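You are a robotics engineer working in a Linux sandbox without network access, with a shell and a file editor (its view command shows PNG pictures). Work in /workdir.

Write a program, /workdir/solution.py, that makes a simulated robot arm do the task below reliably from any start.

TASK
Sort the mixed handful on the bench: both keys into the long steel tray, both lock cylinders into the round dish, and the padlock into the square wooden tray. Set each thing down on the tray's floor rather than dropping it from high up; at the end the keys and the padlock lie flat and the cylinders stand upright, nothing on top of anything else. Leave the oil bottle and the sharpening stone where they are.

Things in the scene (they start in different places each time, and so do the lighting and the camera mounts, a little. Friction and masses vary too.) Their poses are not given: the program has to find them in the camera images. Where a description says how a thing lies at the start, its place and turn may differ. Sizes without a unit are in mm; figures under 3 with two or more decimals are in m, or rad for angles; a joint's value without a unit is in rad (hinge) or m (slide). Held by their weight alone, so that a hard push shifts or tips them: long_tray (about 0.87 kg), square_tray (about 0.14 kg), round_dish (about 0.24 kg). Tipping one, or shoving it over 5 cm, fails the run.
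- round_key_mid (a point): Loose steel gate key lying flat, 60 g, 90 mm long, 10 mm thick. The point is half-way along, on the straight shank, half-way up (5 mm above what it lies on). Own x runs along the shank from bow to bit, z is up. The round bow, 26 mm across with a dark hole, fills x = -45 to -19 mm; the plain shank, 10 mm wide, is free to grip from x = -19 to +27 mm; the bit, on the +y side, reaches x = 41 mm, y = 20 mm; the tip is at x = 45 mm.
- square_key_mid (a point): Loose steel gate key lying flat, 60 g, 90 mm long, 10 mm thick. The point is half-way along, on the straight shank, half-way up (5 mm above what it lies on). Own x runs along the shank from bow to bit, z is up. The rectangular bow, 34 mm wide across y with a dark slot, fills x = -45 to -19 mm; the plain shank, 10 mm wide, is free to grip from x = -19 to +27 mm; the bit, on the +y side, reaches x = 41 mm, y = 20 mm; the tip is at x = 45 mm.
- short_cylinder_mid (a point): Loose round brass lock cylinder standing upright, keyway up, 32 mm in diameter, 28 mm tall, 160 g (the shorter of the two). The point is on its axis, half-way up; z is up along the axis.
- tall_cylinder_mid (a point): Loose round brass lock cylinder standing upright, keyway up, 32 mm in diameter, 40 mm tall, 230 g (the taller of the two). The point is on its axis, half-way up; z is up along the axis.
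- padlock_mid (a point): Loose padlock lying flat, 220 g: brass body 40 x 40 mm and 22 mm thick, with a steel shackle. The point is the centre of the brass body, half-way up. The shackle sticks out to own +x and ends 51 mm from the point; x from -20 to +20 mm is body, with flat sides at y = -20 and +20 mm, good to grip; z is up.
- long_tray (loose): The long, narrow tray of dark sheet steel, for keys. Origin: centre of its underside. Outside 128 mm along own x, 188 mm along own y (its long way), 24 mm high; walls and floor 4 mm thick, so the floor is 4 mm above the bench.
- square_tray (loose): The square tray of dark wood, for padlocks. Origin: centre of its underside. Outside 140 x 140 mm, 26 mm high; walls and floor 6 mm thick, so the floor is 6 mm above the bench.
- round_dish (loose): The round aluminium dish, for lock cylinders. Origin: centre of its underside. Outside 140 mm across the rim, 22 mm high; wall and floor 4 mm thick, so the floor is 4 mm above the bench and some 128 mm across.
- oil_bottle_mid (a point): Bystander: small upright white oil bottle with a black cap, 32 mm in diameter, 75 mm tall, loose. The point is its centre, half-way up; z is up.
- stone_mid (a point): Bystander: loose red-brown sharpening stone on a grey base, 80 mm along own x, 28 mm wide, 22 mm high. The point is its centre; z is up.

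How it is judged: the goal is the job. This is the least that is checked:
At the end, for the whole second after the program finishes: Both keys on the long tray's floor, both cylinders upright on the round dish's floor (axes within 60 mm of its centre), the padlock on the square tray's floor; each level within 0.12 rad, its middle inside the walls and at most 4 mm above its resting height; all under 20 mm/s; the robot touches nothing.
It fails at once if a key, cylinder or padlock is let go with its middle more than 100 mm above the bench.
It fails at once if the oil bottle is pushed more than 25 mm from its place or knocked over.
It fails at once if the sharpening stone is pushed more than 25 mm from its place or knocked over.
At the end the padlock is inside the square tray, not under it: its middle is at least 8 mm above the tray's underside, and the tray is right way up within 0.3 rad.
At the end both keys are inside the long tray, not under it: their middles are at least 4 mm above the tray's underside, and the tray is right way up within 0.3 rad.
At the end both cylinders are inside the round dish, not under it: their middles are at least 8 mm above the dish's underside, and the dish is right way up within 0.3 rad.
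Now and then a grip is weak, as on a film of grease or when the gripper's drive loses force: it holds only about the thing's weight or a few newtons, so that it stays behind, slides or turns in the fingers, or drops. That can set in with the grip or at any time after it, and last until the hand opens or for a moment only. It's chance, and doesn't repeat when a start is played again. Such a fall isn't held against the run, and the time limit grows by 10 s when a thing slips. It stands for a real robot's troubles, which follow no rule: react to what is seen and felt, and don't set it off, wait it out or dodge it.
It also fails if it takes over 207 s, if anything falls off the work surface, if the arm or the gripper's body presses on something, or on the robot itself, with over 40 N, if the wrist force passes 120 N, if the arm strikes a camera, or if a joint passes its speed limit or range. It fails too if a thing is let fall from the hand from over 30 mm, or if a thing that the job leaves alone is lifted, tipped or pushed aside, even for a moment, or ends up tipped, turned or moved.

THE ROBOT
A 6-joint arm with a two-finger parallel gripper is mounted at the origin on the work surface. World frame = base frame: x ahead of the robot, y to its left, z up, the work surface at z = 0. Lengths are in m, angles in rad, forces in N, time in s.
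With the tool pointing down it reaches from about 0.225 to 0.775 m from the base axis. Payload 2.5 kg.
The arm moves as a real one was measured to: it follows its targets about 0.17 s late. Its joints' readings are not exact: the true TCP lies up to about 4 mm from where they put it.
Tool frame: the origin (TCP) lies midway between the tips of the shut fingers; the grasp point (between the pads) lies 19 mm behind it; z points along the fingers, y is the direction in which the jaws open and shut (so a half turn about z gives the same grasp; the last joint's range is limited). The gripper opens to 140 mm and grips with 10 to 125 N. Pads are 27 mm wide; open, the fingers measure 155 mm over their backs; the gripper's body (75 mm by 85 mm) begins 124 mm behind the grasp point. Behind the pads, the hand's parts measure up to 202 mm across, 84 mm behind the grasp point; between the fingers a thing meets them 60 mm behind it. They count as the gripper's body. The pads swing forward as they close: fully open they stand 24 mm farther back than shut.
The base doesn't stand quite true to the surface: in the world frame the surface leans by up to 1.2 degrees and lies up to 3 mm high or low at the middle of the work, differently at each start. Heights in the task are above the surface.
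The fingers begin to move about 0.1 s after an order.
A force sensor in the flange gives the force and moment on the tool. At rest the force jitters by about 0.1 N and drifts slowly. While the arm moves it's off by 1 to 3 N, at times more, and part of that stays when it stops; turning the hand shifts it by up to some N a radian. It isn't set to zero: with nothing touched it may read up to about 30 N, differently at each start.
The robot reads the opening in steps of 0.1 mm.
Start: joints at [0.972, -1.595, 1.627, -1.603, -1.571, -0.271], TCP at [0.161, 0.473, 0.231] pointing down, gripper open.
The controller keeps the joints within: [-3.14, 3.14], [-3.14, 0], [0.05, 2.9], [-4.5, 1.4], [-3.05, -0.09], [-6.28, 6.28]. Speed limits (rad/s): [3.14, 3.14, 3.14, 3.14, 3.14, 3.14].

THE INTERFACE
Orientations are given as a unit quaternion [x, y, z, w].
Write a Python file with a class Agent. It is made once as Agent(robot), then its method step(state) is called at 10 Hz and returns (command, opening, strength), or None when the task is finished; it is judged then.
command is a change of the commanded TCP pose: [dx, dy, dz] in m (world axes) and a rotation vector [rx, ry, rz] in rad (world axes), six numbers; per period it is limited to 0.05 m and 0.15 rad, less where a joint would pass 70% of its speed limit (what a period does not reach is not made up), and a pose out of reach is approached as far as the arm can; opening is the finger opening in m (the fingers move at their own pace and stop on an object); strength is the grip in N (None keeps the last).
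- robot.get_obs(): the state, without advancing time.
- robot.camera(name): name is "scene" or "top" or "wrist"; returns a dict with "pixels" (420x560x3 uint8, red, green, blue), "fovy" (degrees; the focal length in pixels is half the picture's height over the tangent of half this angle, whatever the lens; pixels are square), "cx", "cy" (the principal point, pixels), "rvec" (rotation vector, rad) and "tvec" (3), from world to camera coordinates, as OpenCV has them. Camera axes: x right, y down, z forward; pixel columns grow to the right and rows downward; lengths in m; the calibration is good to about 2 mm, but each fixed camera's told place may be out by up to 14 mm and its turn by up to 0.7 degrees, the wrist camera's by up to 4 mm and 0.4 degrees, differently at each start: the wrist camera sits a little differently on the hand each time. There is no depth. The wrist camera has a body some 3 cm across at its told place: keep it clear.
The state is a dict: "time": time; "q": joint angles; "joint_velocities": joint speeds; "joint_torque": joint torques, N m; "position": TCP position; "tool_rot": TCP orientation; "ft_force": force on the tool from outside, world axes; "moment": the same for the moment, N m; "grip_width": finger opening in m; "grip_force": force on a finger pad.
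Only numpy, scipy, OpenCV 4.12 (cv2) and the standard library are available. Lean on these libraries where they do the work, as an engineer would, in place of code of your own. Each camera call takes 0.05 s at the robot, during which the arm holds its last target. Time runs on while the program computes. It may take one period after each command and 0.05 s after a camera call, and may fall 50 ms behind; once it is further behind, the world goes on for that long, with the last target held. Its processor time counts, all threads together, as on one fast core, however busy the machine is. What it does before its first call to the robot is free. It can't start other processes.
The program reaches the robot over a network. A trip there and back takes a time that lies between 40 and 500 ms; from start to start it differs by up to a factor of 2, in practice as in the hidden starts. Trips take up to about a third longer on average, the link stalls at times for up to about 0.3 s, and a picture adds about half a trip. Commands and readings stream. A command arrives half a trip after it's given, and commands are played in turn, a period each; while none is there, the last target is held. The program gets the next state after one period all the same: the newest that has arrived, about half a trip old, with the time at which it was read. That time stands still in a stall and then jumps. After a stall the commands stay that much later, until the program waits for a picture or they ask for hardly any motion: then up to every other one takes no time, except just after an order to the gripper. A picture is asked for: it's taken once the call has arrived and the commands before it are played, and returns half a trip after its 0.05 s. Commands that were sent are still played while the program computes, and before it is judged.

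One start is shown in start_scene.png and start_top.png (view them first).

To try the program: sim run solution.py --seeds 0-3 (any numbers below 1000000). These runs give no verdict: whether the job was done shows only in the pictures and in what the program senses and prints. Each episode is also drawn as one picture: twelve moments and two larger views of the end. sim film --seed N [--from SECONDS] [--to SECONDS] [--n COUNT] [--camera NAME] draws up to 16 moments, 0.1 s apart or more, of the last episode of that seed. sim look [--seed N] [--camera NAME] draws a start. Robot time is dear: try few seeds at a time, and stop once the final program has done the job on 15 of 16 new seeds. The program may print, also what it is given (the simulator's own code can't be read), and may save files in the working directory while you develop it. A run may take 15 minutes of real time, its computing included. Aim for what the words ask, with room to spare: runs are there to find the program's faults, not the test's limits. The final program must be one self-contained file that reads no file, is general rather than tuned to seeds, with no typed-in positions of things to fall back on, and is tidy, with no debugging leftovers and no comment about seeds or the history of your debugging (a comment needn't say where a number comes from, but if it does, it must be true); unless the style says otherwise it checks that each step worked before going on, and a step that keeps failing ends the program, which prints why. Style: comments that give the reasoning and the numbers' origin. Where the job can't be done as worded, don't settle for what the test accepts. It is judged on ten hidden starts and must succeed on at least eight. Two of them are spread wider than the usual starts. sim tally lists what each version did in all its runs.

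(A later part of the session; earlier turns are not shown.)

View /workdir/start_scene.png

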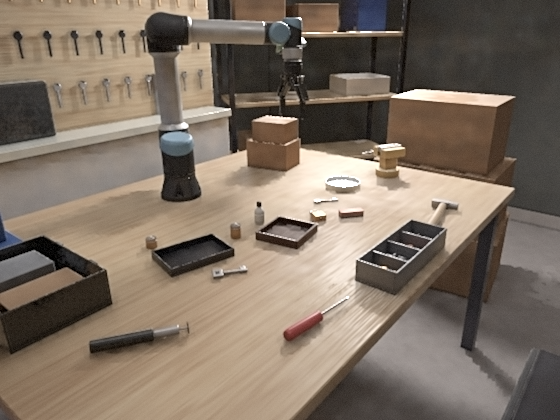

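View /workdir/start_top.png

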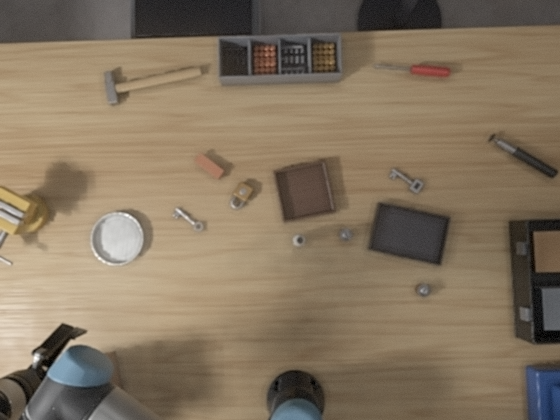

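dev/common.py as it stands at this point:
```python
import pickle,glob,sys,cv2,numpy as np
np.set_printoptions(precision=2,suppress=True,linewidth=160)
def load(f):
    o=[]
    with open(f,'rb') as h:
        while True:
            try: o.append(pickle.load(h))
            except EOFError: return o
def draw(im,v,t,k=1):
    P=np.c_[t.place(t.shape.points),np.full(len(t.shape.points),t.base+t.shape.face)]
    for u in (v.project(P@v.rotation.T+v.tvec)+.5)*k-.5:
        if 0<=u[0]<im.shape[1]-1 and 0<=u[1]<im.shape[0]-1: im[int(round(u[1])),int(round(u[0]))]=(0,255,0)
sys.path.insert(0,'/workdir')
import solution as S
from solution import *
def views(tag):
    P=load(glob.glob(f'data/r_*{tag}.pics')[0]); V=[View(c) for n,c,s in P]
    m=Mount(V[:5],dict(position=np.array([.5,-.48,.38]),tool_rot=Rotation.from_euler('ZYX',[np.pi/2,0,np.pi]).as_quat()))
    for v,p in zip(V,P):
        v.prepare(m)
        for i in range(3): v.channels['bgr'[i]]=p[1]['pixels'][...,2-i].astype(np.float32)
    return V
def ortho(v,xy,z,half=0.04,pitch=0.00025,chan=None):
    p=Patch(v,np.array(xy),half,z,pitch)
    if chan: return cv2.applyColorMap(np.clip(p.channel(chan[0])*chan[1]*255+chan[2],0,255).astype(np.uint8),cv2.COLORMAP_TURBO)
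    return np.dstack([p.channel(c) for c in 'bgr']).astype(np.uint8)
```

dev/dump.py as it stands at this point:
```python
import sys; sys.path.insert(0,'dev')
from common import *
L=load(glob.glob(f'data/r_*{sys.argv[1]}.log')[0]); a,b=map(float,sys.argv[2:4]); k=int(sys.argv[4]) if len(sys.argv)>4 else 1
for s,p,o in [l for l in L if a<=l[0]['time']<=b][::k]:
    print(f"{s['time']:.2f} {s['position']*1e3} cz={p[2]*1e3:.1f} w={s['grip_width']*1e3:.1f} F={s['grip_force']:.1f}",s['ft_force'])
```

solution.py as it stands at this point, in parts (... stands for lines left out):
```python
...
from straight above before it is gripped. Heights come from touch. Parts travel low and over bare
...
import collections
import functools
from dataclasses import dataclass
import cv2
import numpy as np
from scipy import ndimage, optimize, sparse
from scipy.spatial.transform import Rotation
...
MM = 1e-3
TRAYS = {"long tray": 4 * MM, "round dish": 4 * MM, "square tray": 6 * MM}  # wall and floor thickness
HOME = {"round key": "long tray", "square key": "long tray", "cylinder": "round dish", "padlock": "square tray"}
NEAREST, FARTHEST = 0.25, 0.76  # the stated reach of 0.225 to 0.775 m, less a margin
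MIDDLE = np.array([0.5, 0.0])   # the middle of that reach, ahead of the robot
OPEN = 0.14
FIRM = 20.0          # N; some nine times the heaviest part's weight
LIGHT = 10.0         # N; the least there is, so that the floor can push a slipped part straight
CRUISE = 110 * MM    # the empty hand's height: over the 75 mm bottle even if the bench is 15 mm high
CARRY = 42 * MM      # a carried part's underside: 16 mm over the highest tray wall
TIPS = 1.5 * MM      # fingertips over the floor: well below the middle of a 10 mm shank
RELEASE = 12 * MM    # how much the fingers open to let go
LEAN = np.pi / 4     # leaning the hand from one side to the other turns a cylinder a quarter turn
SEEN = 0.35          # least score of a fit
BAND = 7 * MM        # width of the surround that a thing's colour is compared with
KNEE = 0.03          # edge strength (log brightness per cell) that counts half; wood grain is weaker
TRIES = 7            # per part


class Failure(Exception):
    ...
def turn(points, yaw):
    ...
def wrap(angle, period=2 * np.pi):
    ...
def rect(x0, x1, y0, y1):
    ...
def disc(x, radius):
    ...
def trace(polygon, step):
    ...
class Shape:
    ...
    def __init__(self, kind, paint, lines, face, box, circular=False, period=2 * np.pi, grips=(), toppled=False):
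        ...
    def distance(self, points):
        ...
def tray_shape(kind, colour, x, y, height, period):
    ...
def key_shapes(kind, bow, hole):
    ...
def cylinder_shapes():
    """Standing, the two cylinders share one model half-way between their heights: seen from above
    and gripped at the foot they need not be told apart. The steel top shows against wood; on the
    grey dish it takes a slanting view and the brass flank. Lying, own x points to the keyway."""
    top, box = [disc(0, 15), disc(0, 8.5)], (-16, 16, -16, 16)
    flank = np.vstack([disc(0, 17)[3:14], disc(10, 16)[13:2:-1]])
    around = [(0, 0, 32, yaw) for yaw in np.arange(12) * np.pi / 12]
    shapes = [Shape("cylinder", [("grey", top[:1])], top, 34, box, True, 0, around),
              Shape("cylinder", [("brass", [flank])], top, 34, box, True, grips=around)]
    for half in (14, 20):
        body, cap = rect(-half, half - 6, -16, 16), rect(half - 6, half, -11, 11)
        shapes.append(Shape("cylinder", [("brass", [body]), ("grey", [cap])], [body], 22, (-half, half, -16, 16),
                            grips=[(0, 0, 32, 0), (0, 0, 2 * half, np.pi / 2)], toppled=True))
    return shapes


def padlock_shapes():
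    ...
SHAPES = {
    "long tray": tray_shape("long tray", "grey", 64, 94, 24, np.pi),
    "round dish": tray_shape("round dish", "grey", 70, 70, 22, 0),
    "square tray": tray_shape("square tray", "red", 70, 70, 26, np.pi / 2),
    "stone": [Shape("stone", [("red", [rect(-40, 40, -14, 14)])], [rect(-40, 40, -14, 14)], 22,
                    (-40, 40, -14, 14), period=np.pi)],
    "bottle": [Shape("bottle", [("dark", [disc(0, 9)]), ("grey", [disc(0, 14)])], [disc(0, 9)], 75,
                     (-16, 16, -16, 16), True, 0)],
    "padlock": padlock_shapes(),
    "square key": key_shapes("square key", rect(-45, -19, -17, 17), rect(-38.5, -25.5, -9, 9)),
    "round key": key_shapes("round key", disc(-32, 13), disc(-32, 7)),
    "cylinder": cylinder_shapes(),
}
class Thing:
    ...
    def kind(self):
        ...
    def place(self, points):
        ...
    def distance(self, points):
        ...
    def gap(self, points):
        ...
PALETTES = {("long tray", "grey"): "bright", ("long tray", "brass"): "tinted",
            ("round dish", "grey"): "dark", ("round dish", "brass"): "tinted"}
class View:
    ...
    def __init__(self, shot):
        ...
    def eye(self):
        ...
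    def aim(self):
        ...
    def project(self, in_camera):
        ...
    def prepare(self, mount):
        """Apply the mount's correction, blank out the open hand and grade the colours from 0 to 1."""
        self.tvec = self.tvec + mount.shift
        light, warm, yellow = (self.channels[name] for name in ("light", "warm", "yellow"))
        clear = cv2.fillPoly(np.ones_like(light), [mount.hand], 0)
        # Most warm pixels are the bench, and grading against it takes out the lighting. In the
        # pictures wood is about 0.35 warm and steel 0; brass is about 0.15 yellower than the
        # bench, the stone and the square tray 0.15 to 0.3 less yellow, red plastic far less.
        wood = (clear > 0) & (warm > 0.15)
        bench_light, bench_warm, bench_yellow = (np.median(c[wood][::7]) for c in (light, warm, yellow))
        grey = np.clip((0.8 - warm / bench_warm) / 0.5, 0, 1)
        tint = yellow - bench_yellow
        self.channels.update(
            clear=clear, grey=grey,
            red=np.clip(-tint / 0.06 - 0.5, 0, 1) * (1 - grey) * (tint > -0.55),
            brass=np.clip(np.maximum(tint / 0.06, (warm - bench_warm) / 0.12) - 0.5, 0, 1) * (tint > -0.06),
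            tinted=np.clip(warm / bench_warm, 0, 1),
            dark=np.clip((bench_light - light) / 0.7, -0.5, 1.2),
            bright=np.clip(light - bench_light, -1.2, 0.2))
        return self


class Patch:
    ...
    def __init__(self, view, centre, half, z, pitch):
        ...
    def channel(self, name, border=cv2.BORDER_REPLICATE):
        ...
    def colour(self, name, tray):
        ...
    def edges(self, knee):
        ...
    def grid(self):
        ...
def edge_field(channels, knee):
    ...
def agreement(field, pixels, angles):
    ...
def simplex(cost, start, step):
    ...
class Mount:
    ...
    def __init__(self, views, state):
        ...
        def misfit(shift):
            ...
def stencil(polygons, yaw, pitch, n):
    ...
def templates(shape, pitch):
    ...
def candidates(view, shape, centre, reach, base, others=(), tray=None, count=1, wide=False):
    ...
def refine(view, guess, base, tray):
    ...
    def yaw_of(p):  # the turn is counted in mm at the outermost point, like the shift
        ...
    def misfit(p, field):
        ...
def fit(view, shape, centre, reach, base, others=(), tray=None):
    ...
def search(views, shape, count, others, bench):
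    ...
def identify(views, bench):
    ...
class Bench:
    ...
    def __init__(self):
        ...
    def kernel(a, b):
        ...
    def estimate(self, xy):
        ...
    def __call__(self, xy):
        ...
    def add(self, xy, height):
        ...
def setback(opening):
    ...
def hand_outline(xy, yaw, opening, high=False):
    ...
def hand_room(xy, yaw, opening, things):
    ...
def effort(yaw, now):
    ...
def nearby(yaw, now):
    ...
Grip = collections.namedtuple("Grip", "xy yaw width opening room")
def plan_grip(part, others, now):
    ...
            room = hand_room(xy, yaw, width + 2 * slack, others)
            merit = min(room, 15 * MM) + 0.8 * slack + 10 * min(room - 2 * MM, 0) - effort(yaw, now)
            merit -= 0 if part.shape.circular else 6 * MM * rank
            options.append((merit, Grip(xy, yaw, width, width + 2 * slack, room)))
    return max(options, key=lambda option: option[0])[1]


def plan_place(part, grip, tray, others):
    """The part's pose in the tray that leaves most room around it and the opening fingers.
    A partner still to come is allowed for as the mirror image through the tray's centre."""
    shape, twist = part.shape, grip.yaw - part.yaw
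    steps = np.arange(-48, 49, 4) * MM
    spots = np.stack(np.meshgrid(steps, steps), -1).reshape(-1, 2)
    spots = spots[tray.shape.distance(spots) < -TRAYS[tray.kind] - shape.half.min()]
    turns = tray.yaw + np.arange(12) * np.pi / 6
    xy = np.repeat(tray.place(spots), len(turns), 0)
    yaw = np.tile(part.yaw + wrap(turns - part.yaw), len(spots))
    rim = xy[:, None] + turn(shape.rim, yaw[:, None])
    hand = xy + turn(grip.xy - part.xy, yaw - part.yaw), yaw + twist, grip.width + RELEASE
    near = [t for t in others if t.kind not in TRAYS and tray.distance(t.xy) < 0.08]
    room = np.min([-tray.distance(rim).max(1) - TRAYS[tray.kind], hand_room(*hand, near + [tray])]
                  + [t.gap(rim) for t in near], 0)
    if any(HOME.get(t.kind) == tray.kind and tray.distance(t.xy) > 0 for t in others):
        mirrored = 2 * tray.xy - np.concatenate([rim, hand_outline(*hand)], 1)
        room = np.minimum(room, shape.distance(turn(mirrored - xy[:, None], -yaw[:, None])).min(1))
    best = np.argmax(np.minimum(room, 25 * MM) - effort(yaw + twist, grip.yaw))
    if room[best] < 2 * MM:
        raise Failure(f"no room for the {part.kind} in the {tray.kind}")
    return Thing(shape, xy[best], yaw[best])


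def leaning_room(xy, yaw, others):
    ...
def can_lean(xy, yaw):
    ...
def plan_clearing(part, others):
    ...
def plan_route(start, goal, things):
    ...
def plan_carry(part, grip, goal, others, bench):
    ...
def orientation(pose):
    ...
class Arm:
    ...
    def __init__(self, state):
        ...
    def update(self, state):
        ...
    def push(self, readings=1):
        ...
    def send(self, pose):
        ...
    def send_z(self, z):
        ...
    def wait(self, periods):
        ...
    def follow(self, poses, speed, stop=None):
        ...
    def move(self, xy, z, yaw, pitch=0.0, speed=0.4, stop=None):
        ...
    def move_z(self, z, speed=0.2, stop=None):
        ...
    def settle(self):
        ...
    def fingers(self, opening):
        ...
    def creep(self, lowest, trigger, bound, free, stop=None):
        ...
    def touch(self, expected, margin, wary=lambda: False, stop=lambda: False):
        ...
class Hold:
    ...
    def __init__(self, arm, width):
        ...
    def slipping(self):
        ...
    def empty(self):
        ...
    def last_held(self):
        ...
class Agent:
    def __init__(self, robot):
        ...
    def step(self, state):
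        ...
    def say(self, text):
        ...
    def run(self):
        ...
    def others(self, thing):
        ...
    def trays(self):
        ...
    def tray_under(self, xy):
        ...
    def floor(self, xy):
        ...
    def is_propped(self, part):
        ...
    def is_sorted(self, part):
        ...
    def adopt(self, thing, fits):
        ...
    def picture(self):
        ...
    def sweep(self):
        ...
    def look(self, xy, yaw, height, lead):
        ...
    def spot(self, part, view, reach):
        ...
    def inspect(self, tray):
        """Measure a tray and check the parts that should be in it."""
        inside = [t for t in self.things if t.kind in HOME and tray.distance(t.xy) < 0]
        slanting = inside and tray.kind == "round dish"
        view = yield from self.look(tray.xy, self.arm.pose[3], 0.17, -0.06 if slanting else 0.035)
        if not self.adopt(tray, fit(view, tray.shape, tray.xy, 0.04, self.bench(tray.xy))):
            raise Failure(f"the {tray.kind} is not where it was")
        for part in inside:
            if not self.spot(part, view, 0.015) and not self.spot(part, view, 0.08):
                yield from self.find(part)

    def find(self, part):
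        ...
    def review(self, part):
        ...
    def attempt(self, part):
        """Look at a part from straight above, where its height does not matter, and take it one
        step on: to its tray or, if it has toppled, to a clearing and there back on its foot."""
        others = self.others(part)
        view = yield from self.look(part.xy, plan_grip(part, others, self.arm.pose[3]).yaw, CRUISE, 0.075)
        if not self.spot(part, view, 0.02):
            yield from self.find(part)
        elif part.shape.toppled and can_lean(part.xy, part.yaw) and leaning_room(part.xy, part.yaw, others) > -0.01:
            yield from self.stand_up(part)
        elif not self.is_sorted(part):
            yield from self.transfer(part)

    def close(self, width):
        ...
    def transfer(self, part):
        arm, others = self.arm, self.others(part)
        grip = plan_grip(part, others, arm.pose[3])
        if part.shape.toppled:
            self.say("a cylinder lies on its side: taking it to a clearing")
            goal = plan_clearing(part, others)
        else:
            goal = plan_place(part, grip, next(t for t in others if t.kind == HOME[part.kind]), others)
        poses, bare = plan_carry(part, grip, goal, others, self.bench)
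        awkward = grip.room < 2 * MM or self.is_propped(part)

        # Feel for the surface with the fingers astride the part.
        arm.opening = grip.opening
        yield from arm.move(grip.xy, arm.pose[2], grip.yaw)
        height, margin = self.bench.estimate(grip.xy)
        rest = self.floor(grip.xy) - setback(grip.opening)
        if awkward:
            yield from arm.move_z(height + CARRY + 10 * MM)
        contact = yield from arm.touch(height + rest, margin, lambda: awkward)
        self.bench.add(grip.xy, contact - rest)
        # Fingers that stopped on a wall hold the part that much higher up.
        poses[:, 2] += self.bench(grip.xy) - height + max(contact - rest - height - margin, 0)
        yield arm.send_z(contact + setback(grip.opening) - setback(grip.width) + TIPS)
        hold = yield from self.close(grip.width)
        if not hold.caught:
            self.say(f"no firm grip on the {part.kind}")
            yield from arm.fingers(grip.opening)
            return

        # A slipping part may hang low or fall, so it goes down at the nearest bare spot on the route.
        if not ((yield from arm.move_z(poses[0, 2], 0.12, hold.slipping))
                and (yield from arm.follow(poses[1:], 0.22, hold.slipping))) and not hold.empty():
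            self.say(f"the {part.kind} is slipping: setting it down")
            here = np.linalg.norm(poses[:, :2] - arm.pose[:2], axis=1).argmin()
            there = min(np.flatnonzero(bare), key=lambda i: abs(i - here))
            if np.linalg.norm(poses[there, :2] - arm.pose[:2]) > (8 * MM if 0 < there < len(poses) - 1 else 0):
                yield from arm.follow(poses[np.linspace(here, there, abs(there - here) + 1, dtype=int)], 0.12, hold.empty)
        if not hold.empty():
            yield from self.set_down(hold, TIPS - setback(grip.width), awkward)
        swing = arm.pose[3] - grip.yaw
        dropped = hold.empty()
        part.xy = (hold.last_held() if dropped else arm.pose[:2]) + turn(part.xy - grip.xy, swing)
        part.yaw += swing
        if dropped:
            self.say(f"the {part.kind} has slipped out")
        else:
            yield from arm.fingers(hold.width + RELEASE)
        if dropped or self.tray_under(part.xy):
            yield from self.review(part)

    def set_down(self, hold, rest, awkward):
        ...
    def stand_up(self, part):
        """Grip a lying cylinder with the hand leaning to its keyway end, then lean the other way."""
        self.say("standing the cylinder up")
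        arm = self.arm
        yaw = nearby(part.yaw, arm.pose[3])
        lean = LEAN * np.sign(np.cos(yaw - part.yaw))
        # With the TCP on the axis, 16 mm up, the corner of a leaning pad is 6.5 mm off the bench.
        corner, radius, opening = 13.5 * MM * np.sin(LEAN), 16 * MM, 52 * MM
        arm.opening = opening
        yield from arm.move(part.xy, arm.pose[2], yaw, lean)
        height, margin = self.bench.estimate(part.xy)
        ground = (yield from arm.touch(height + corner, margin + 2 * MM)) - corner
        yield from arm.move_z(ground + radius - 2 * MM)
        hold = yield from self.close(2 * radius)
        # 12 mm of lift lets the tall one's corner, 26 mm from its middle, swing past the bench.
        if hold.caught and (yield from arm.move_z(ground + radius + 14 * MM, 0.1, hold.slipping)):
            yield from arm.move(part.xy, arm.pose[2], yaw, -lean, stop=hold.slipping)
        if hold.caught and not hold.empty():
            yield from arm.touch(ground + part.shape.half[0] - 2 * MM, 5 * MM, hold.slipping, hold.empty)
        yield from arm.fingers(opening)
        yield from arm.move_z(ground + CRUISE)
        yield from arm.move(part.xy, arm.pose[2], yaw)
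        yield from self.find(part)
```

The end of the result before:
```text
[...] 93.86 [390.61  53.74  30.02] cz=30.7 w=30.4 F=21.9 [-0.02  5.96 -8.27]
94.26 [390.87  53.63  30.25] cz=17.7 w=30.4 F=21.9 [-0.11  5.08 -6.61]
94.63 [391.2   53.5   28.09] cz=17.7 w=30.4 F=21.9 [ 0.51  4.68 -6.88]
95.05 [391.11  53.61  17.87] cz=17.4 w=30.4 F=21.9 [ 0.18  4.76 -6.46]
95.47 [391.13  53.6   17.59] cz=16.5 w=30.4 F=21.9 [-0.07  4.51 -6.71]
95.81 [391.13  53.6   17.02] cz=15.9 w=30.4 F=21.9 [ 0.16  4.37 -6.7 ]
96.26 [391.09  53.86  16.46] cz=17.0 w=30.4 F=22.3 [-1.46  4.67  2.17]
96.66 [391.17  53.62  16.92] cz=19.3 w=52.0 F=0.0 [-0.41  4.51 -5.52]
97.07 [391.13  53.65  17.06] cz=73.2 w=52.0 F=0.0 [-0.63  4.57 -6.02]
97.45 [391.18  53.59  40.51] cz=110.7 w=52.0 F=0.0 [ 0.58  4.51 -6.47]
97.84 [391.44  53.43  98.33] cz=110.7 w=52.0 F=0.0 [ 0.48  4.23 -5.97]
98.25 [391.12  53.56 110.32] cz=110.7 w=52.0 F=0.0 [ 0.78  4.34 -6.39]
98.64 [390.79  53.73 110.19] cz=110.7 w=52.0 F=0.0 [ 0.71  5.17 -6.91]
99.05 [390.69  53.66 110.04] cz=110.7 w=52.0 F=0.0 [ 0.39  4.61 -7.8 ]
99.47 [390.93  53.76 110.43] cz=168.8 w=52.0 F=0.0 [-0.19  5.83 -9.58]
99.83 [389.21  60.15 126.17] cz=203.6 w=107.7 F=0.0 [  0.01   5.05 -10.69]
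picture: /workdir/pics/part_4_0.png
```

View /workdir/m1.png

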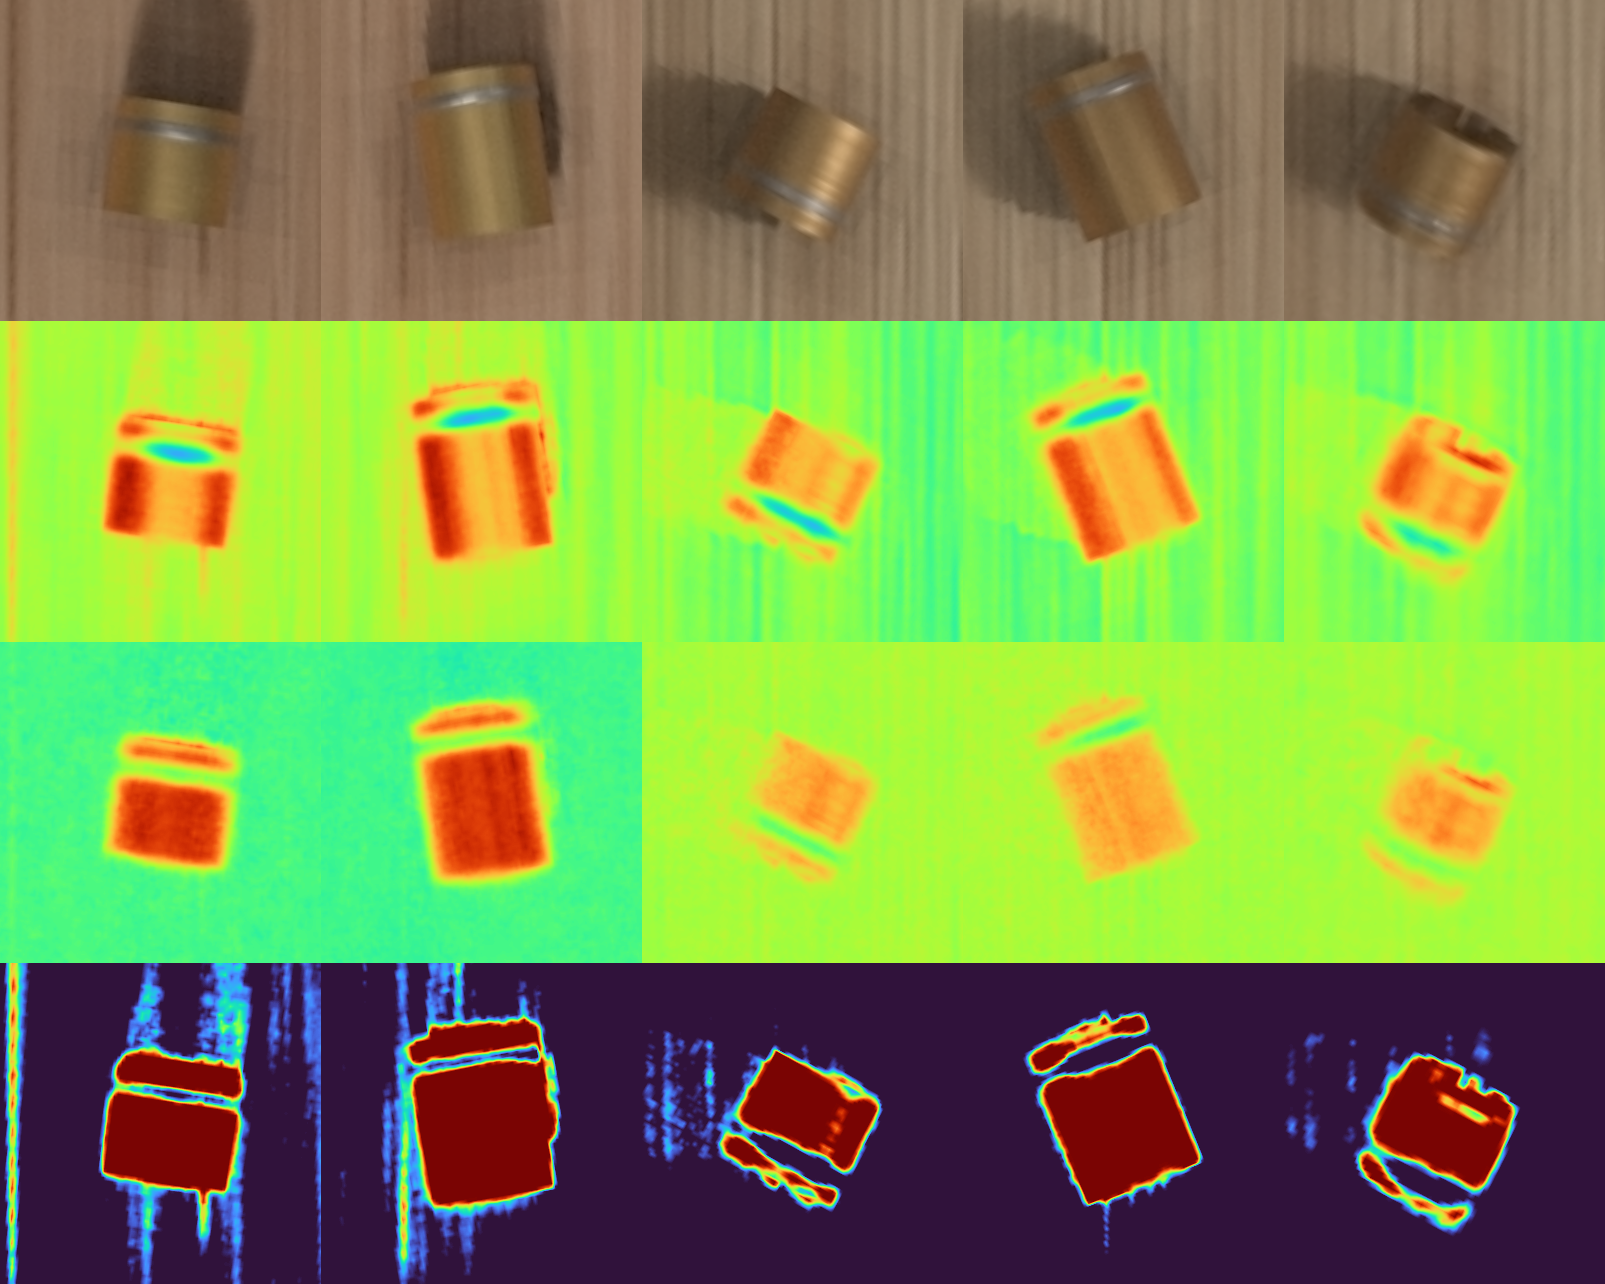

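```bash
cd /workdir; python3 - <<'E'
s=open('solution.py').read()
def rep(a,b):
    global s
    assert s.count(a)==1,(a,s.count(a)); s=s.replace(a,b)
rep('''        body, cap = rect(-half, half - 6, -16, 16), rect(half - 6, half, -11, 11)
        shapes.append(Shape("cylinder", [("brass", [body]), ("grey", [cap])], [body], 22, (-half, half, -16, 16),
                            grips=[(0, 0, 32, 0), (0, 0, 2 * half, np.pi / 2)], toppled=True))
''','''        body, band = rect(-half, half, -15, 15), rect(half - 8, half - 4, -11, 11)
        shapes.append(Shape("cylinder", [("brass", [body]), ("pale", [band])], [body, band], 24, (-half, half, -16, 16),
                            grips=[(0, 0, 32, 0), (0, 0, 2 * half, np.pi / 2)], toppled=True))
''')
rep("Lying, own x points to the keyway.","Lying, own x points to the keyway end,\n    which a steel band marks.")
rep("            dark=np.clip","            pale=np.clip((bench_warm + 0.2 - warm) / 0.3, 0, 1),\n            dark=np.clip")
rep('''        elif part.shape.toppled and can_lean(part.xy, part.yaw) and leaning_room(part.xy, part.yaw, others) > -0.01:
''','''        elif (part.shape.toppled and can_lean(part.xy, part.yaw) and leaning_room(part.xy, part.yaw, others) > -0.01
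              and self.bench.estimate(part.xy)[1] < 5 * MM):
''')
a=s.index("        # With the TCP on the axis"); 
s=s[:a]+'''        ground, opening = self.bench(part.xy), 52 * MM
        arm.opening = opening
        yield from arm.move(part.xy, arm.pose[2], yaw, lean)
        # With the TCP 14 mm up, just under the axis, a leaning pad's corner is 5 mm off the bench.
        yield from arm.move_z(ground + 14 * MM, 0.12)
        hold = yield from self.close(32 * MM)
        # Lifted by 14 mm, the tall one's corner, 26 mm from its middle, swings clear of the bench.
        if hold.caught and (yield from arm.move_z(ground + 28 * MM, 0.1, hold.slipping)):
            yield from arm.move(part.xy, arm.pose[2], yaw, -lean, stop=hold.slipping)
        if hold.caught and not hold.empty():
            yield from arm.wait(4)  # leaning shifts the force's zero
            yield from arm.touch(ground + part.shape.half[0] - 2 * MM, 5 * MM, hold.slipping, hold.empty)
        yield from arm.fingers(opening)
        yield from arm.move_z(ground + CRUISE)
        part.shape = SHAPES["cylinder"][0]  # the next look will tell
'''
open('solution.py','w').write(s)
E
cat > dev/t5.py <<'E'
import sys; sys.path.insert(0,'dev')
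from common import *
A,B=views('20932'),views('20933')
def sc(v,xy,z,tray=None,reach=0.02):
    o=[]
    for sh in SHAPES['cylinder']:
        f=fit(v,sh,np.array(xy),reach,z,(),tray)
        o.append(f'{f[0].score:.2f}@{f[0].yaw:.2f}{(f[0].xy-xy)*1e3}' if f else '-')
    print('  '.join(o))
for v,xy in [(A[9],(.414,.082)),(A[10],(.412,.083)),(A[11],(.39,.056)),(A[12],(.39,.056)),(A[17],(.4496,-.0615)),(A[18],(.4496,-.0615)),(B[10],(.2993,.162)),(B[9],(.302,.16))]+[(B[i],(.4,-.155)) for i in range(15,20)]: sc(v,xy,0.003)
print('upright')
for v,xy in [(A[13],(.39,.054)),(A[14],(.39,.054)),(B[20],(.408,-.14))]: sc(v,xy,0.003)
print('dish')
D=lambda x,y: Thing(SHAPES['round dish'][0],np.array([x,y]),0)
C=views('14543'); E=views('14544')
for v,xy,d,z in [(A[21],(.608,.017),D(.604,.037),.008),(A[21],(.611,.064),D(.604,.037),.008),(B[22],(.711,-.038),D(.697,-.059),.002),(B[22],(.699,-.087),D(.697,-.059),.002),
   (C[-2],(.51,-.314),D(.513,-.288),.009),(C[-2],(.505,-.262),D(.513,-.288),.009),(C[-1],(.505,-.262),D(.513,-.288),.009),(E[-1],(.625,.075),D(.62,.095),.006),(E[-1],(.616,.119),D(.62,.095),.006)]: sc(v,xy,z,d,0.012)
print('empty'); sc(A[6],(.604,.037),.008,D(.604,.037),.06); sc(B[6],(.697,-.059),.002,D(.697,-.059),.06); sc(A[15],(.604,.075),.008,D(.604,.037),.02); sc(A[15],(.5,.037),.004,None,.06)
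E
python3 dev/t5.py
```

```text
0.17@0.00[-0.22  2.89]  0.35@4.71[-1.08  9.8 ]  0.48@4.89[0.06 0.69]  0.43@4.90[-0.87  6.59]
0.15@0.00[2.05 4.93]  0.22@3.32[8.38 1.34]  0.60@4.87[3.1  0.71]  0.50@4.86[2.27 6.65]
0.17@0.00[5.5  2.08]  0.29@3.82[5.6  2.81]  0.49@1.78[ 1.37 -0.4 ]  0.43@1.76[ 2.43 -6.6 ]
0.16@0.00[ 3.24 -4.85]  0.27@0.70[-2.63 -7.  ]  0.54@1.87[ 1.6  -0.79]  0.49@1.81[ 2.51 -6.57]
0.12@0.00[5.17 3.96]  0.31@0.35[-6.86  5.53]  0.34@4.54[-2.75 -8.79]  0.47@4.58[-1.98 -2.98]
0.12@0.00[-0.46 -3.2 ]  0.30@1.60[-1.31 -6.82]  0.46@4.56[-0.59 -7.7 ]  0.61@4.57[ 0.16 -1.7 ]
0.13@0.00[ 1.57 -2.75]  0.31@3.65[6.   3.66]  0.53@2.06[-0.1  0.6]  0.41@2.06[ 2.78 -4.5 ]
0.17@0.00[ 2.41 -2.53]  0.32@3.85[6.94 0.28]  0.45@2.06[-2.29  4.52]  0.41@2.04[ 0.34 -0.6 ]
0.14@0.00[4.23 5.  ]  0.28@4.17[4.16 4.93]  0.41@2.76[-0.27 -4.51]  0.50@4.37[-2.64 -8.28]
0.14@0.00[ -1.52 -10.41]  0.29@1.23[ -1.56 -10.15]  0.43@2.77[-0.1  -4.64]  0.60@4.34[-1.87 -8.51]
0.13@0.00[-1.29 -5.26]  0.28@1.22[-1.3  -5.65]  0.43@2.75[1.04 0.56]  0.60@4.33[-1.7 -3.1]
0.13@0.00[ 0.91 -0.44]  0.31@1.26[-0.07 -1.97]  0.42@2.74[2.71 5.3 ]  0.60@4.30[0.55 1.78]
0.13@0.00[2.95 4.27]  0.26@1.20[2.58 4.14]  0.42@2.72[ 4.67 10.2 ]  0.60@4.30[2.82 6.47]
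upright
0.79@0.00[-0.47 -0.46]  0.54@2.12[-0.4  -0.45]  0.23@2.03[-1.86  0.94]  0.24@1.81[-0.56 -4.35]
0.84@0.00[ 1.42 -2.93]  0.46@4.22[ 1.43 -2.95]  0.24@4.98[ 2.21 -8.74]  0.23@1.82[ 1.85 -6.74]
0.77@0.00[ 0.55 -0.08]  0.63@4.17[ 0.4  -0.15]  0.26@1.17[ -8.46 -17.45]  0.18@4.08[ 0.01 -0.77]
dish
0.31@0.00[-0.05 -0.08]  0.58@1.38[-0.11 -0.04]  0.24@4.57[ 3.89 15.44]  0.20@1.34[1.99 7.69]
0.33@0.00[ 0.02 -0.11]  0.50@1.26[-0.18 -0.11]  0.15@1.30[0.8  2.71]  0.16@1.07[ 6.81 12.9 ]
0.29@0.00[ -9.94 -13.05]  0.50@4.01[0.27 0.08]  0.24@0.61[-12.4  -11.72]  0.17@3.60[-3.81 -7.01]
0.36@0.00[0.53 0.08]  0.45@3.63[0.51 0.09]  0.18@3.71[-4.44 -2.47]  0.18@3.74[-1.06 -0.13]
0.39@0.00[ 0.09 -0.35]  0.52@1.39[ 0.17 -0.34]  0.22@4.57[ 2.67 14.16]  0.18@1.61[ 1.65 -4.35]
0.35@0.00[0.45 0.17]  0.41@1.23[0.36 0.32]  0.12@1.29[0.86 2.75]  0.18@4.87[  1.21 -13.58]
0.32@0.00[ 0.1  -1.68]  0.27@1.24[ 0.33 -1.81]  0.15@1.57[-0.01 -3.01]  0.17@1.65[-0.21 -9.25]
0.27@0.00[  0.99 -12.39]  0.54@1.93[1.02 0.07]  0.24@4.93[-5.91 14.48]  0.21@1.81[-4.74 12.  ]
0.30@0.00[ 0.46 -0.17]  0.45@1.93[ 0.31 -0.25]  0.15@2.04[-0.54  1.73]  0.16@1.70[-1.82  0.42]
empty
0.16@0.00[-7.63 53.46]  0.23@6.11[50.8  -8.64]  0.17@2.08[ 36.86 -62.26]  0.09@3.01[-34.16   9.14]
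0.15@0.00[33.47 39.41]  0.22@2.96[-50.65  10.3 ]  0.10@3.55[60.06 37.24]  -
0.12@0.00[-18.04  18.52]  0.23@4.90[ -5.34 -18.5 ]  -  0.08@4.82[ -3.75 -22.01]
0.15@0.00[52.46 -5.43]  0.16@5.23[-22.7  -58.25]  0.12@-0.00[25.5   9.59]  0.10@-0.02[-27.3  -38.77]
```

```bash
cd /workdir; python3 - <<'E'
s=open('solution.py').read()
def rep(a,b):
    global s
    assert s.count(a)==1,(a,s.count(a)); s=s.replace(a,b)
rep("SEEN = 0.35          # least score of a fit","SEEN = 0.33          # least score of a fit; true ones scored 0.4 to 0.9, bare surfaces under 0.25")
rep("self.arm.pose[3], 0.17, -0.06 if slanting else 0.035)","self.arm.pose[3], *((0.14, -0.065) if slanting else (0.17, 0.035)))")
open('solution.py','w').write(s)
E
cat > dev/rim.py <<'E'


_B = Agent
class Agent(_B):
    """dev: let some parts go just over a tray's rim"""
    bad = False; left = 3
    def transfer(s, part):
        if hasattr(part, 'done') or s.left == 0:
            return (yield from super().transfer(part))
        part.done = s.bad = True; s.left -= 1
        rng = np.random.default_rng(int(abs(part.xy[0]) * 1e6))
        tray = next(t for t in s.things if t.kind == HOME[part.kind])
        best = None
        for _ in range(4000):
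            xy = tray.xy + rng.uniform(-.12, .12, 2)
            if abs(tray.distance(xy) + 0.003) < (0.008 if part.kind == 'cylinder' else 0.018) and xy[0] < 0.72 and min(t.distance(xy) for t in s.others(part) if t is not tray) > 0.06: break
        goal = Thing(part.shape, xy, part.yaw + rng.uniform(-1, 1))
        g = globals(); pp = g['plan_place']; g['plan_place'] = lambda *a: goal
        yield from super().transfer(part)
        g['plan_place'] = pp; s.bad = False
    def set_down(s, hold, rest, awkward):
        if not s.bad: return (yield from super().set_down(hold, rest, awkward))
        xy = s.arm.pose[:2]; s.bad = False
        s.say('TEST release over rim')
        yield from s.arm.touch(s.bench(xy) + 0.024 + rest, 0.004 + s.bench.estimate(xy)[1], stop=lambda: s.arm.pose[2] < s.bench(xy) + 0.02)
E
cat solution.py dev/log.py dev/rim.py > dev/run.py; sim run dev/run.py --seeds 5-8
```

```text
seed 5: ran (178.46 s, 3.51 s of it while the program computed)
  peaks (forces smoothed over 0.04 s; joint_speed as a share of its limit): {'wrist_N': 32.73, 'joint_speed': 0.45}
  printed:
    /workdir/data/r_1799223263_23698
     31.4 s  TEST release over rim
     43.2 s  the round key is in the long tray
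     60.8 s  TEST release over rim
     69.1 s  a cylinder lies on its side: taking it to a clearing
     82.5 s  standing the cylinder up
    110.0 s  the cylinder is in the round dish
    120.9 s  TEST release over rim
    128.5 s  a cylinder lies on its side: taking it to a clearing
    141.1 s  a cylinder lies on its side: taking it to a clearing
    147.2 s  no firm grip on the cylinder
    149.4 s  a cylinder lies on its side: taking it to a clearing
    154.4 s  no firm grip on the cylinder
    156.7 s  a cylinder lies on its side: taking it to a clearing
    161.8 s  no firm grip on the cylinder
    164.0 s  a cylinder lies on its side: taking it to a clearing
    169.0 s  no firm grip on the cylinder
    171.2 s  a cylinder lies on its side: taking it to a clearing
    176.2 s  no firm grip on the cylinder
    176.8 s  giving up: the cylinder is still not in its tray after 7 tries
seed 6: ran (142.33 s, 3.88 s of it while the program computed)
  peaks (forces smoothed over 0.04 s; joint_speed as a share of its limit): {'wrist_N': 36.51, 'joint_speed': 0.52}
  printed:
    /workdir/data/r_1799223262_23697
     29.3 s  TEST release over rim
     55.4 s  the padlock is in the square tray
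     66.7 s  TEST release over rim
     71.8 s  the square key is in the long tray
     81.4 s  TEST release over rim
     98.0 s  the round key is in the long tray
    106.1 s  the cylinder is slipping: setting it down
    124.2 s  the cylinder is in the round dish
    140.2 s  the cylinder is in the round dish
    140.2 s  all five parts are sorted
seed 7: ran (164.83 s, 2.91 s of it while the program computed)
  peaks (forces smoothed over 0.04 s; joint_speed as a share of its limit): {'wrist_N': 38.69, 'joint_speed': 0.48}
  printed:
    /workdir/data/r_1799223262_23700
     30.4 s  TEST release over rim
     54.2 s  the round key is in the long tray
     71.8 s  TEST release over rim
     92.1 s  the padlock is in the square tray
    101.3 s  TEST release over rim
    112.8 s  a cylinder lies on its side: taking it to a clearing
    127.9 s  standing the cylinder up
    163.2 s  giving up: the arm does not follow on the way down
seed 8: stopped at 207.01 s: out of time (207.01 s, 4.18 s of it while the program computed)
  peaks (forces smoothed over 0.04 s; joint_speed as a share of its limit): {'wrist_N': 34.32, 'joint_speed': 0.58}
  printed:
    /workdir/data/r_1799223262_23699
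     29.0 s  TEST release over rim
     37.2 s  a cylinder lies on its side: taking it to a clearing
     51.4 s  standing the cylinder up
     77.2 s  the cylinder is in the round dish
     88.0 s  TEST release over rim
     99.5 s  a cylinder lies on its side: taking it to a clearing
    112.3 s  standing the cylinder up
    137.1 s  the cylinder is in the round dish
    147.1 s  TEST release over rim
    177.7 s  the square key is in the long tray
    192.7 s  the padlock is in the square tray
seed 5 drawn, picture: /workdir/pics/film_25_5.png
seed 6 drawn, picture: /workdir/pics/film_25_6.png
seed 7 drawn, picture: /workdir/pics/film_25_7.png
seed 8 drawn, picture: /workdir/pics/film_25_8.png
4 run
```

```bash
cd /workdir; cat data/*23698.txt | tail -42; echo; tail -12 data/*23700.txt; python3 dev/dump.py 23700 128 138 3;  echo; cat data/*23699.txt; sim film --seed 5 --from 120 --to 150 --n 16 --camera wrist
```

```text
 69.1    >> a cylinder lies on its side: taking it to a clearing
 73.5    bench at [0.47 0.45] 7.8 (pred 6.8 margin 4.2)
 80.3    bench at [0.36 0.2 ] 2.6 (pred 2.9 margin 2.3)
 82.5    pic 15 saw cylinder [358.84 199.31] moved [-1.16 -0.69] yaw 5.20 scores 3:0.53 2:0.45 1:0.31 0:0.11
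 82.5    >> standing the cylinder up
 97.5    pic 16 saw cylinder [356.98 204.26] moved [-1.86  4.95] yaw 0.00 scores 0:0.80 1:0.36 3:0.21 2:0.20
102.2    bench at [0.36 0.2 ] 2.8 (pred 2.8 margin 1.8)
107.8    bench at [0.48 0.41] 7.1 (pred 7.1 margin 2.0)
110.0    pic 17 saw round dish [482.33 432.43] moved [1.82 2.22] yaw 0.00 scores 0:0.84
110.0    pic 17 saw cylinder [481.45 407.67] moved [0.94 1.45] yaw 4.53 scores 1:0.54 0:0.52 0:0.33 1:0.31 3:0.18
110.0    >> the cylinder is in the round dish
111.9    pic 18 saw cylinder [480.47 129.58] moved [-3.99  3.73] yaw 0.00 scores 0:0.81 1:0.49 3:0.27 2:0.23
116.8    bench at [0.48 0.13] 1.6 (pred 2.3 margin 2.6)
120.9    >> TEST release over rim
126.4    pic 19 saw round dish [480.76 433.01] moved [-1.56  0.58] yaw 0.00 scores 0:0.84
126.4    pic 19 saw cylinder [532.93 502.57] moved [11.71 16.52] yaw 0.87 scores 1:0.46 0:0.34 3:0.30 3:0.27 2:0.26
126.4    pic 19 saw cylinder [482.65 407.05] moved [ 1.2  -0.61] yaw 3.99 scores 1:0.52 0:0.46 1:0.31 0:0.30 3:0.19
128.5    pic 20 saw cylinder [550.58 525.31] moved [17.66 22.75] yaw 0.93 scores 3:0.43 2:0.30 1:0.29 1:0.21 0:0.16
128.5    >> a cylinder lies on its side: taking it to a clearing
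132.4    bench at [0.55 0.53] 9.8 (pred 9.4 margin 2.4)
139.0    bench at [0.43 0.2 ] 3.0 (pred 2.9 margin 1.6)
141.1    pic 21 saw cylinder [425.29 203.72] moved [-4.71  3.72] yaw 0.47 scores 2:0.43 1:0.34 3:0.33 0:0.18
141.1    >> a cylinder lies on its side: taking it to a clearing
146.3    bench at [0.43 0.2 ] 3.2 (pred 3.0 margin 1.5)
147.2    >> no firm grip on the cylinder
149.4    pic 22 saw cylinder [425.91 205.14] moved [0.62 1.42] yaw 0.50 scores 2:0.42 3:0.37 1:0.35 0:0.20
149.4    >> a cylinder lies on its side: taking it to a clearing
153.5    bench at [0.43 0.21] 3.2 (pred 3.1 margin 1.4)
154.4    >> no firm grip on the cylinder
156.7    pic 23 saw cylinder [424.93 205.61] moved [-0.98  0.47] yaw 0.49 scores 2:0.43 1:0.37 3:0.36 0:0.19
156.7    >> a cylinder lies on its side: taking it to a clearing
160.9    bench at [0.42 0.21] 3.2 (pred 3.1 margin 1.4)
161.8    >> no firm grip on the cylinder
164.0    pic 24 saw cylinder [424.64 206.45] moved [-0.29  0.83] yaw 0.48 scores 2:0.43 1:0.36 3:0.35 0:0.21
164.0    >> a cylinder lies on its side: taking it to a clearing
168.1    bench at [0.42 0.21] 3.3 (pred 3.1 margin 1.4)
169.0    >> no firm grip on the cylinder
171.2    pic 25 saw cylinder [424.39 207.2 ] moved [-0.26  0.75] yaw 0.47 scores 2:0.42 3:0.36 1:0.35 0:0.20
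171.2    >> a cylinder lies on its side: taking it to a clearing
175.3    bench at [0.42 0.21] 3.3 (pred 3.2 margin 1.3)
176.2    >> no firm grip on the cylinder
176.8    >> giving up: the cylinder is still not in its tray after 7 tries

101.3    >> TEST release over rim
106.8    pic 16 saw round dish [693.74 -31.51] moved [-1.08  1.36] yaw 0.00 scores 0:0.87
106.8    pic 16 saw cylinder [659.9   36.45] moved [-8.36  5.43] yaw 0.00 scores 0:0.45 3:0.35 3:0.32 1:0.30 2:0.24
108.9    pic 17 saw cylinder [660.2   43.07] moved [0.3  6.61] yaw 1.74 scores 1:0.31 1:0.24 2:0.23 3:0.22 0:0.17
110.6    pic 18 saw cylinder [647.71  76.83] moved [-12.19  40.37] yaw 2.01 scores 3:0.51 2:0.34 1:0.31 1:0.22 0:0.16
112.8    pic 19 saw cylinder [647.73  75.93] moved [ 0.02 -0.89] yaw 1.99 scores 3:0.60 2:0.47 1:0.31 0:0.11
112.8    >> a cylinder lies on its side: taking it to a clearing
116.9    bench at [0.65 0.08] 5.4 (pred 5.1 margin 2.7)
125.8    bench at [ 0.36 -0.04] -0.2 (pred 0.5 margin 3.0)
127.9    pic 20 saw cylinder [358.59 -40.27] moved [-1.41 -0.27] yaw 1.45 scores 3:0.56 2:0.43 1:0.26 0:0.10
127.9    >> standing the cylinder up
163.2    >> giving up: the arm does not follow on the way down
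128.58 [368.27  34.48 109.89] cz=109.9 w=140.0 F=0.0 [-1.43 -8.06  0.36]
128.87 [368.27  34.47 109.9 ] cz=109.9 w=140.0 F=0.0 [-1.27 -8.03  0.18]
129.20 [367.23  27.97 109.68] cz=109.9 w=61.4 F=0.0 [-1.18 -6.85  0.28]
129.53 [364.79  11.   109.43] cz=109.9 w=52.0 F=0.0 [-2.09 -6.59  1.06]
129.82 [362.5   -5.32 109.31] cz=109.9 w=52.0 F=0.0 [-0.8  -6.75  0.77]
130.11 [360.12 -23.47 109.32] cz=108.6 w=52.0 F=0.0 [-0.49 -6.34  0.78]
130.43 [358.63 -37.77 109.59] cz=88.6 w=52.0 F=0.0 [-1.26 -5.56  1.25]
130.71 [358.67 -40.11 106.55] cz=56.6 w=52.0 F=0.0 [-1.59 -6.74  1.77]
131.04 [358.78 -40.23  81.75] cz=25.9 w=52.0 F=0.0 [-2.  -6.1  1.3]
131.09 [358.78 -40.23  76.6 ] cz=13.9 w=52.0 F=0.0 [-0.78 -5.92  2.37]
131.62 [358.71 -40.25  33.04] cz=13.9 w=52.0 F=0.0 [-1.4  -6.65  2.28]
131.92 [358.55 -40.27  16.87] cz=13.9 w=52.0 F=0.0 [-1.76 -6.29  1.43]
132.21 [358.82 -40.48  14.38] cz=15.6 w=30.4 F=22.3 [-3.16 -4.99  8.96]
132.54 [358.78 -40.34  14.07] cz=27.9 w=30.4 F=22.2 [-0.93 -5.78  3.43]
132.84 [358.42 -40.24  17.25] cz=27.9 w=30.4 F=20.5 [-1.71 -6.3  -0.6 ]
133.12 [359.34 -40.76  27.74] cz=27.9 w=26.1 F=20.4 [-2.19 -7.15 15.07]
133.43 [359.56 -40.97  29.15] cz=26.9 w=24.5 F=16.8 [-1.91 -6.91 15.98]
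133.72 [359.71 -41.04  28.95] cz=26.7 w=24.5 F=18.5 [-3.41 -4.43 23.08]
133.99 [359.87 -41.1   28.76] cz=26.5 w=24.5 F=20.0 [-4.79 -2.9  28.58]
134.33 [359.96 -41.13  28.64] cz=26.4 w=24.5 F=21.1 [-6.02 -1.89 32.58]
134.62 [360.01 -41.15  28.58] cz=26.4 w=24.6 F=21.7 [-6.36 -1.01 34.5 ]
134.93 [360.04 -41.16  28.54] cz=26.3 w=24.6 F=22.1 [-7.08 -0.38 36.29]
135.24 [360.06 -41.17  28.52] cz=26.3 w=24.6 F=22.3 [-7.59  0.01 36.8 ]
135.52 [360.07 -41.17  28.5 ] cz=26.3 w=24.6 F=22.4 [-7.32  0.11 37.76]
135.82 [360.08 -41.18  28.49] cz=26.3 w=24.6 F=22.5 [-7.4   0.06 37.42]
136.13 [360.09 -41.18  28.49] cz=26.3 w=24.6 F=22.5 [-7.74  0.27 37.58]
136.44 [360.09 -41.18  28.48] cz=26.3 w=24.6 F=22.6 [-7.42  0.01 37.93]
136.73 [360.09 -41.18  28.48] cz=26.3 w=24.6 F=22.6 [-7.27  0.09 37.68]
137.02 [360.09 -41.18  28.48] cz=26.3 w=24.6 F=22.6 [-7.72  0.03 38.24]
137.32 [360.09 -41.18  28.48] cz=26.3 w=24.6 F=22.6 [-7.72  0.19 37.94]
137.62 [360.09 -41.18  28.48] cz=26.3 w=24.6 F=22.6 [-7.4   0.33 37.85]
137.91 [360.09 -41.18  28.48] cz=26.3 w=24.6 F=22.6 [-7.45  0.22 37.88]

 12.5    pic 5 saw square tray [ 474.54 -433.71] moved [-1.61 -0.08] yaw 1.50 scores 0:0.85
 15.0    pic 6 saw long tray [616.59  92.31] moved [ 3.04 -2.68] yaw 0.14 scores 0:0.82
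 16.7    pic 7 saw round dish [570.77 347.04] moved [-1.04 -2.05] yaw 0.00 scores 0:0.79
 18.4    pic 8 saw cylinder [431.59 332.41] moved [ 0.11 -0.02] yaw 0.00 scores 0:0.77 1:0.39 2:0.21 3:0.20
 26.0    bench at [0.43 0.33] 0.5 (pred 0.0 margin 13.1)
 29.0    >> TEST release over rim
 35.0    pic 9 saw round dish [571.99 351.25] moved [1.21 4.2 ] yaw 0.00 scores 0:0.77
 35.0    pic 9 saw cylinder [617.26 365.16] moved [-8.76 -4.76] yaw 3.31 scores 1:0.27 1:0.27 0:0.24 2:0.13 2:0.10
 35.0    pic 9 saw cylinder [585.41 356.28] moved [-40.6  -13.63] yaw 3.59 scores 3:0.51 3:0.50 2:0.41 2:0.39 1:0.31
 37.2    pic 10 saw cylinder [586.53 355.68] moved [ 1.12 -0.6 ] yaw 3.55 scores 3:0.57 3:0.56 2:0.44 2:0.42 1:0.38
 37.2    >> a cylinder lies on its side: taking it to a clearing
 42.2    bench at [0.59 0.36] -0.1 (pred 0.5 margin 5.5)
 49.1    bench at [0.38 0.2 ] 0.5 (pred 0.7 margin 3.6)
 51.4    pic 11 saw cylinder [381.62 200.67] moved [1.62 0.67] yaw 2.06 scores 3:0.64 2:0.51 1:0.35 0:0.14
 51.4    >> standing the cylinder up
 64.6    pic 12 saw cylinder [382.53 199.72] moved [ 0.91 -0.95] yaw 0.00 scores 0:0.78 1:0.38 2:0.20 3:0.15
 69.2    bench at [0.38 0.2 ] 0.6 (pred 0.6 margin 1.9)
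 74.7    bench at [0.57 0.33] -0.1 (pred -0.0 margin 1.9)
 77.2    pic 13 saw round dish [572.9  350.96] moved [ 0.92 -0.29] yaw 0.00 scores 0:0.80
 77.2    pic 13 saw cylinder [571.92 324.76] moved [-0.06 -2.49] yaw 1.57 scores 1:0.48 1:0.43 0:0.36 0:0.31 2:0.28
 77.2    >> the cylinder is in the round dish
 79.6    pic 14 saw cylinder [480.43 101.47] moved [-2.71  0.54] yaw 0.00 scores 0:0.83 1:0.40 2:0.23 3:0.22
 84.1    bench at [0.48 0.1 ] 0.3 (pred 0.1 margin 3.0)
 88.0    >> TEST release over rim
 94.0    pic 15 saw cylinder [544.13 398.76] moved [  0.29 -18.34] yaw 2.06 scores 1:0.22 2:0.18 0:0.18 0:0.17 3:0.12
 95.7    pic 16 saw cylinder [599.78 499.05] moved [55.93 81.95] yaw 1.39 scores 1:0.33 2:0.27 3:0.27 1:0.24 2:0.20
 97.2    pic 17 saw cylinder [598.97 505.83] moved [55.12 88.73] yaw 2.32 scores 2:0.51 3:0.44 0:0.37 1:0.30 1:0.30
 99.5    pic 18 saw cylinder [599.02 509.32] moved [0.05 3.5 ] yaw 2.32 scores 2:0.58 3:0.50 1:0.30 0:0.18
 99.5    >> a cylinder lies on its side: taking it to a clearing
103.5    bench at [0.6  0.51] -0.0 (pred -0.1 margin 2.7)
110.1    bench at [0.38 0.2 ] 0.5 (pred 0.6 margin 1.6)
112.3    pic 19 saw cylinder [378.56 199.01] moved [-1.44 -0.99] yaw 2.06 scores 2:0.62 3:0.54 1:0.25 0:0.20
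112.3    >> standing the cylinder up
124.4    pic 20 saw cylinder [375.67 199.51] moved [-2.89  0.51] yaw 0.00 scores 0:0.82 1:0.39 2:0.22 3:0.20
128.7    bench at [0.38 0.2 ] 0.6 (pred 0.6 margin 1.5)
134.6    bench at [0.57 0.37] 0.1 (pred -0.0 margin 1.6)
137.1    pic 21 saw round dish [571.37 352.74] moved [-1.53  1.78] yaw 0.00 scores 0:0.84
137.1    pic 21 saw cylinder [572.77 371.72] moved [-0.13 -3.24] yaw 4.70 scores 1:0.54 1:0.52 0:0.31 0:0.27 3:0.25
137.1    pic 21 saw cylinder [571.84 331.87] moved [-0.08  7.11] yaw 4.70 scores 1:0.47 1:0.44 0:0.44 0:0.32 2:0.24
137.1    >> the cylinder is in the round dish
139.8    pic 22 saw square key [ 673.8  -131.09] moved [-5.76  0.85] yaw -0.04 scores 0:0.76 1:0.65
144.1    bench at [ 0.68 -0.13] -0.1 (pred -0.4 margin 4.4)
147.1    >> TEST release over rim
152.8    pic 23 saw square key [529.29  -0.56] moved [-26.17  -1.93] yaw 0.09 scores 0:0.59 1:0.51 1:0.15 0:0.14
163.8    bench at [ 0.53 -0.  ] 0.1 (pred 0.2 margin 1.8)
177.7    pic 24 saw long tray [614.55  92.01] moved [-2.04 -0.3 ] yaw 0.14 scores 0:0.86
177.7    pic 24 saw square key [626.88  60.43] moved [1.25 3.2 ] yaw 0.68 scores 0:0.77 1:0.65 0:0.38 1:0.34
177.7    >> the square key is in the long tray
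180.1    pic 25 saw padlock [ 405.09 -162.47] moved [-2.04 -0.64] yaw 5.13 scores 0:0.71
184.7    bench at [ 0.41 -0.16] 1.0 (pred 0.6 margin 2.9)
190.6    bench at [ 0.48 -0.43] 1.9 (pred 0.9 margin 3.3)
192.7    pic 26 saw square tray [ 474.97 -432.82] moved [0.44 0.89] yaw 1.50 scores 0:0.81
192.7    pic 26 saw padlock [ 477.24 -425.55] moved [2.17 0.18] yaw 5.17 scores 0:0.76 0:0.74
192.7    >> the padlock is in the square tray
194.6    pic 27 saw round key [ 446.38 -261.03] moved [-0.79  0.82] yaw 5.91 scores 0:0.75 1:0.61
199.0    bench at [ 0.45 -0.26] 1.1 (pred 1.3 margin 1.8)
206.2    bench at [0.61 0.12] -0.3 (pred -0.2 margin 1.8)
picture: /workdir/pics/part_5_5.png
```

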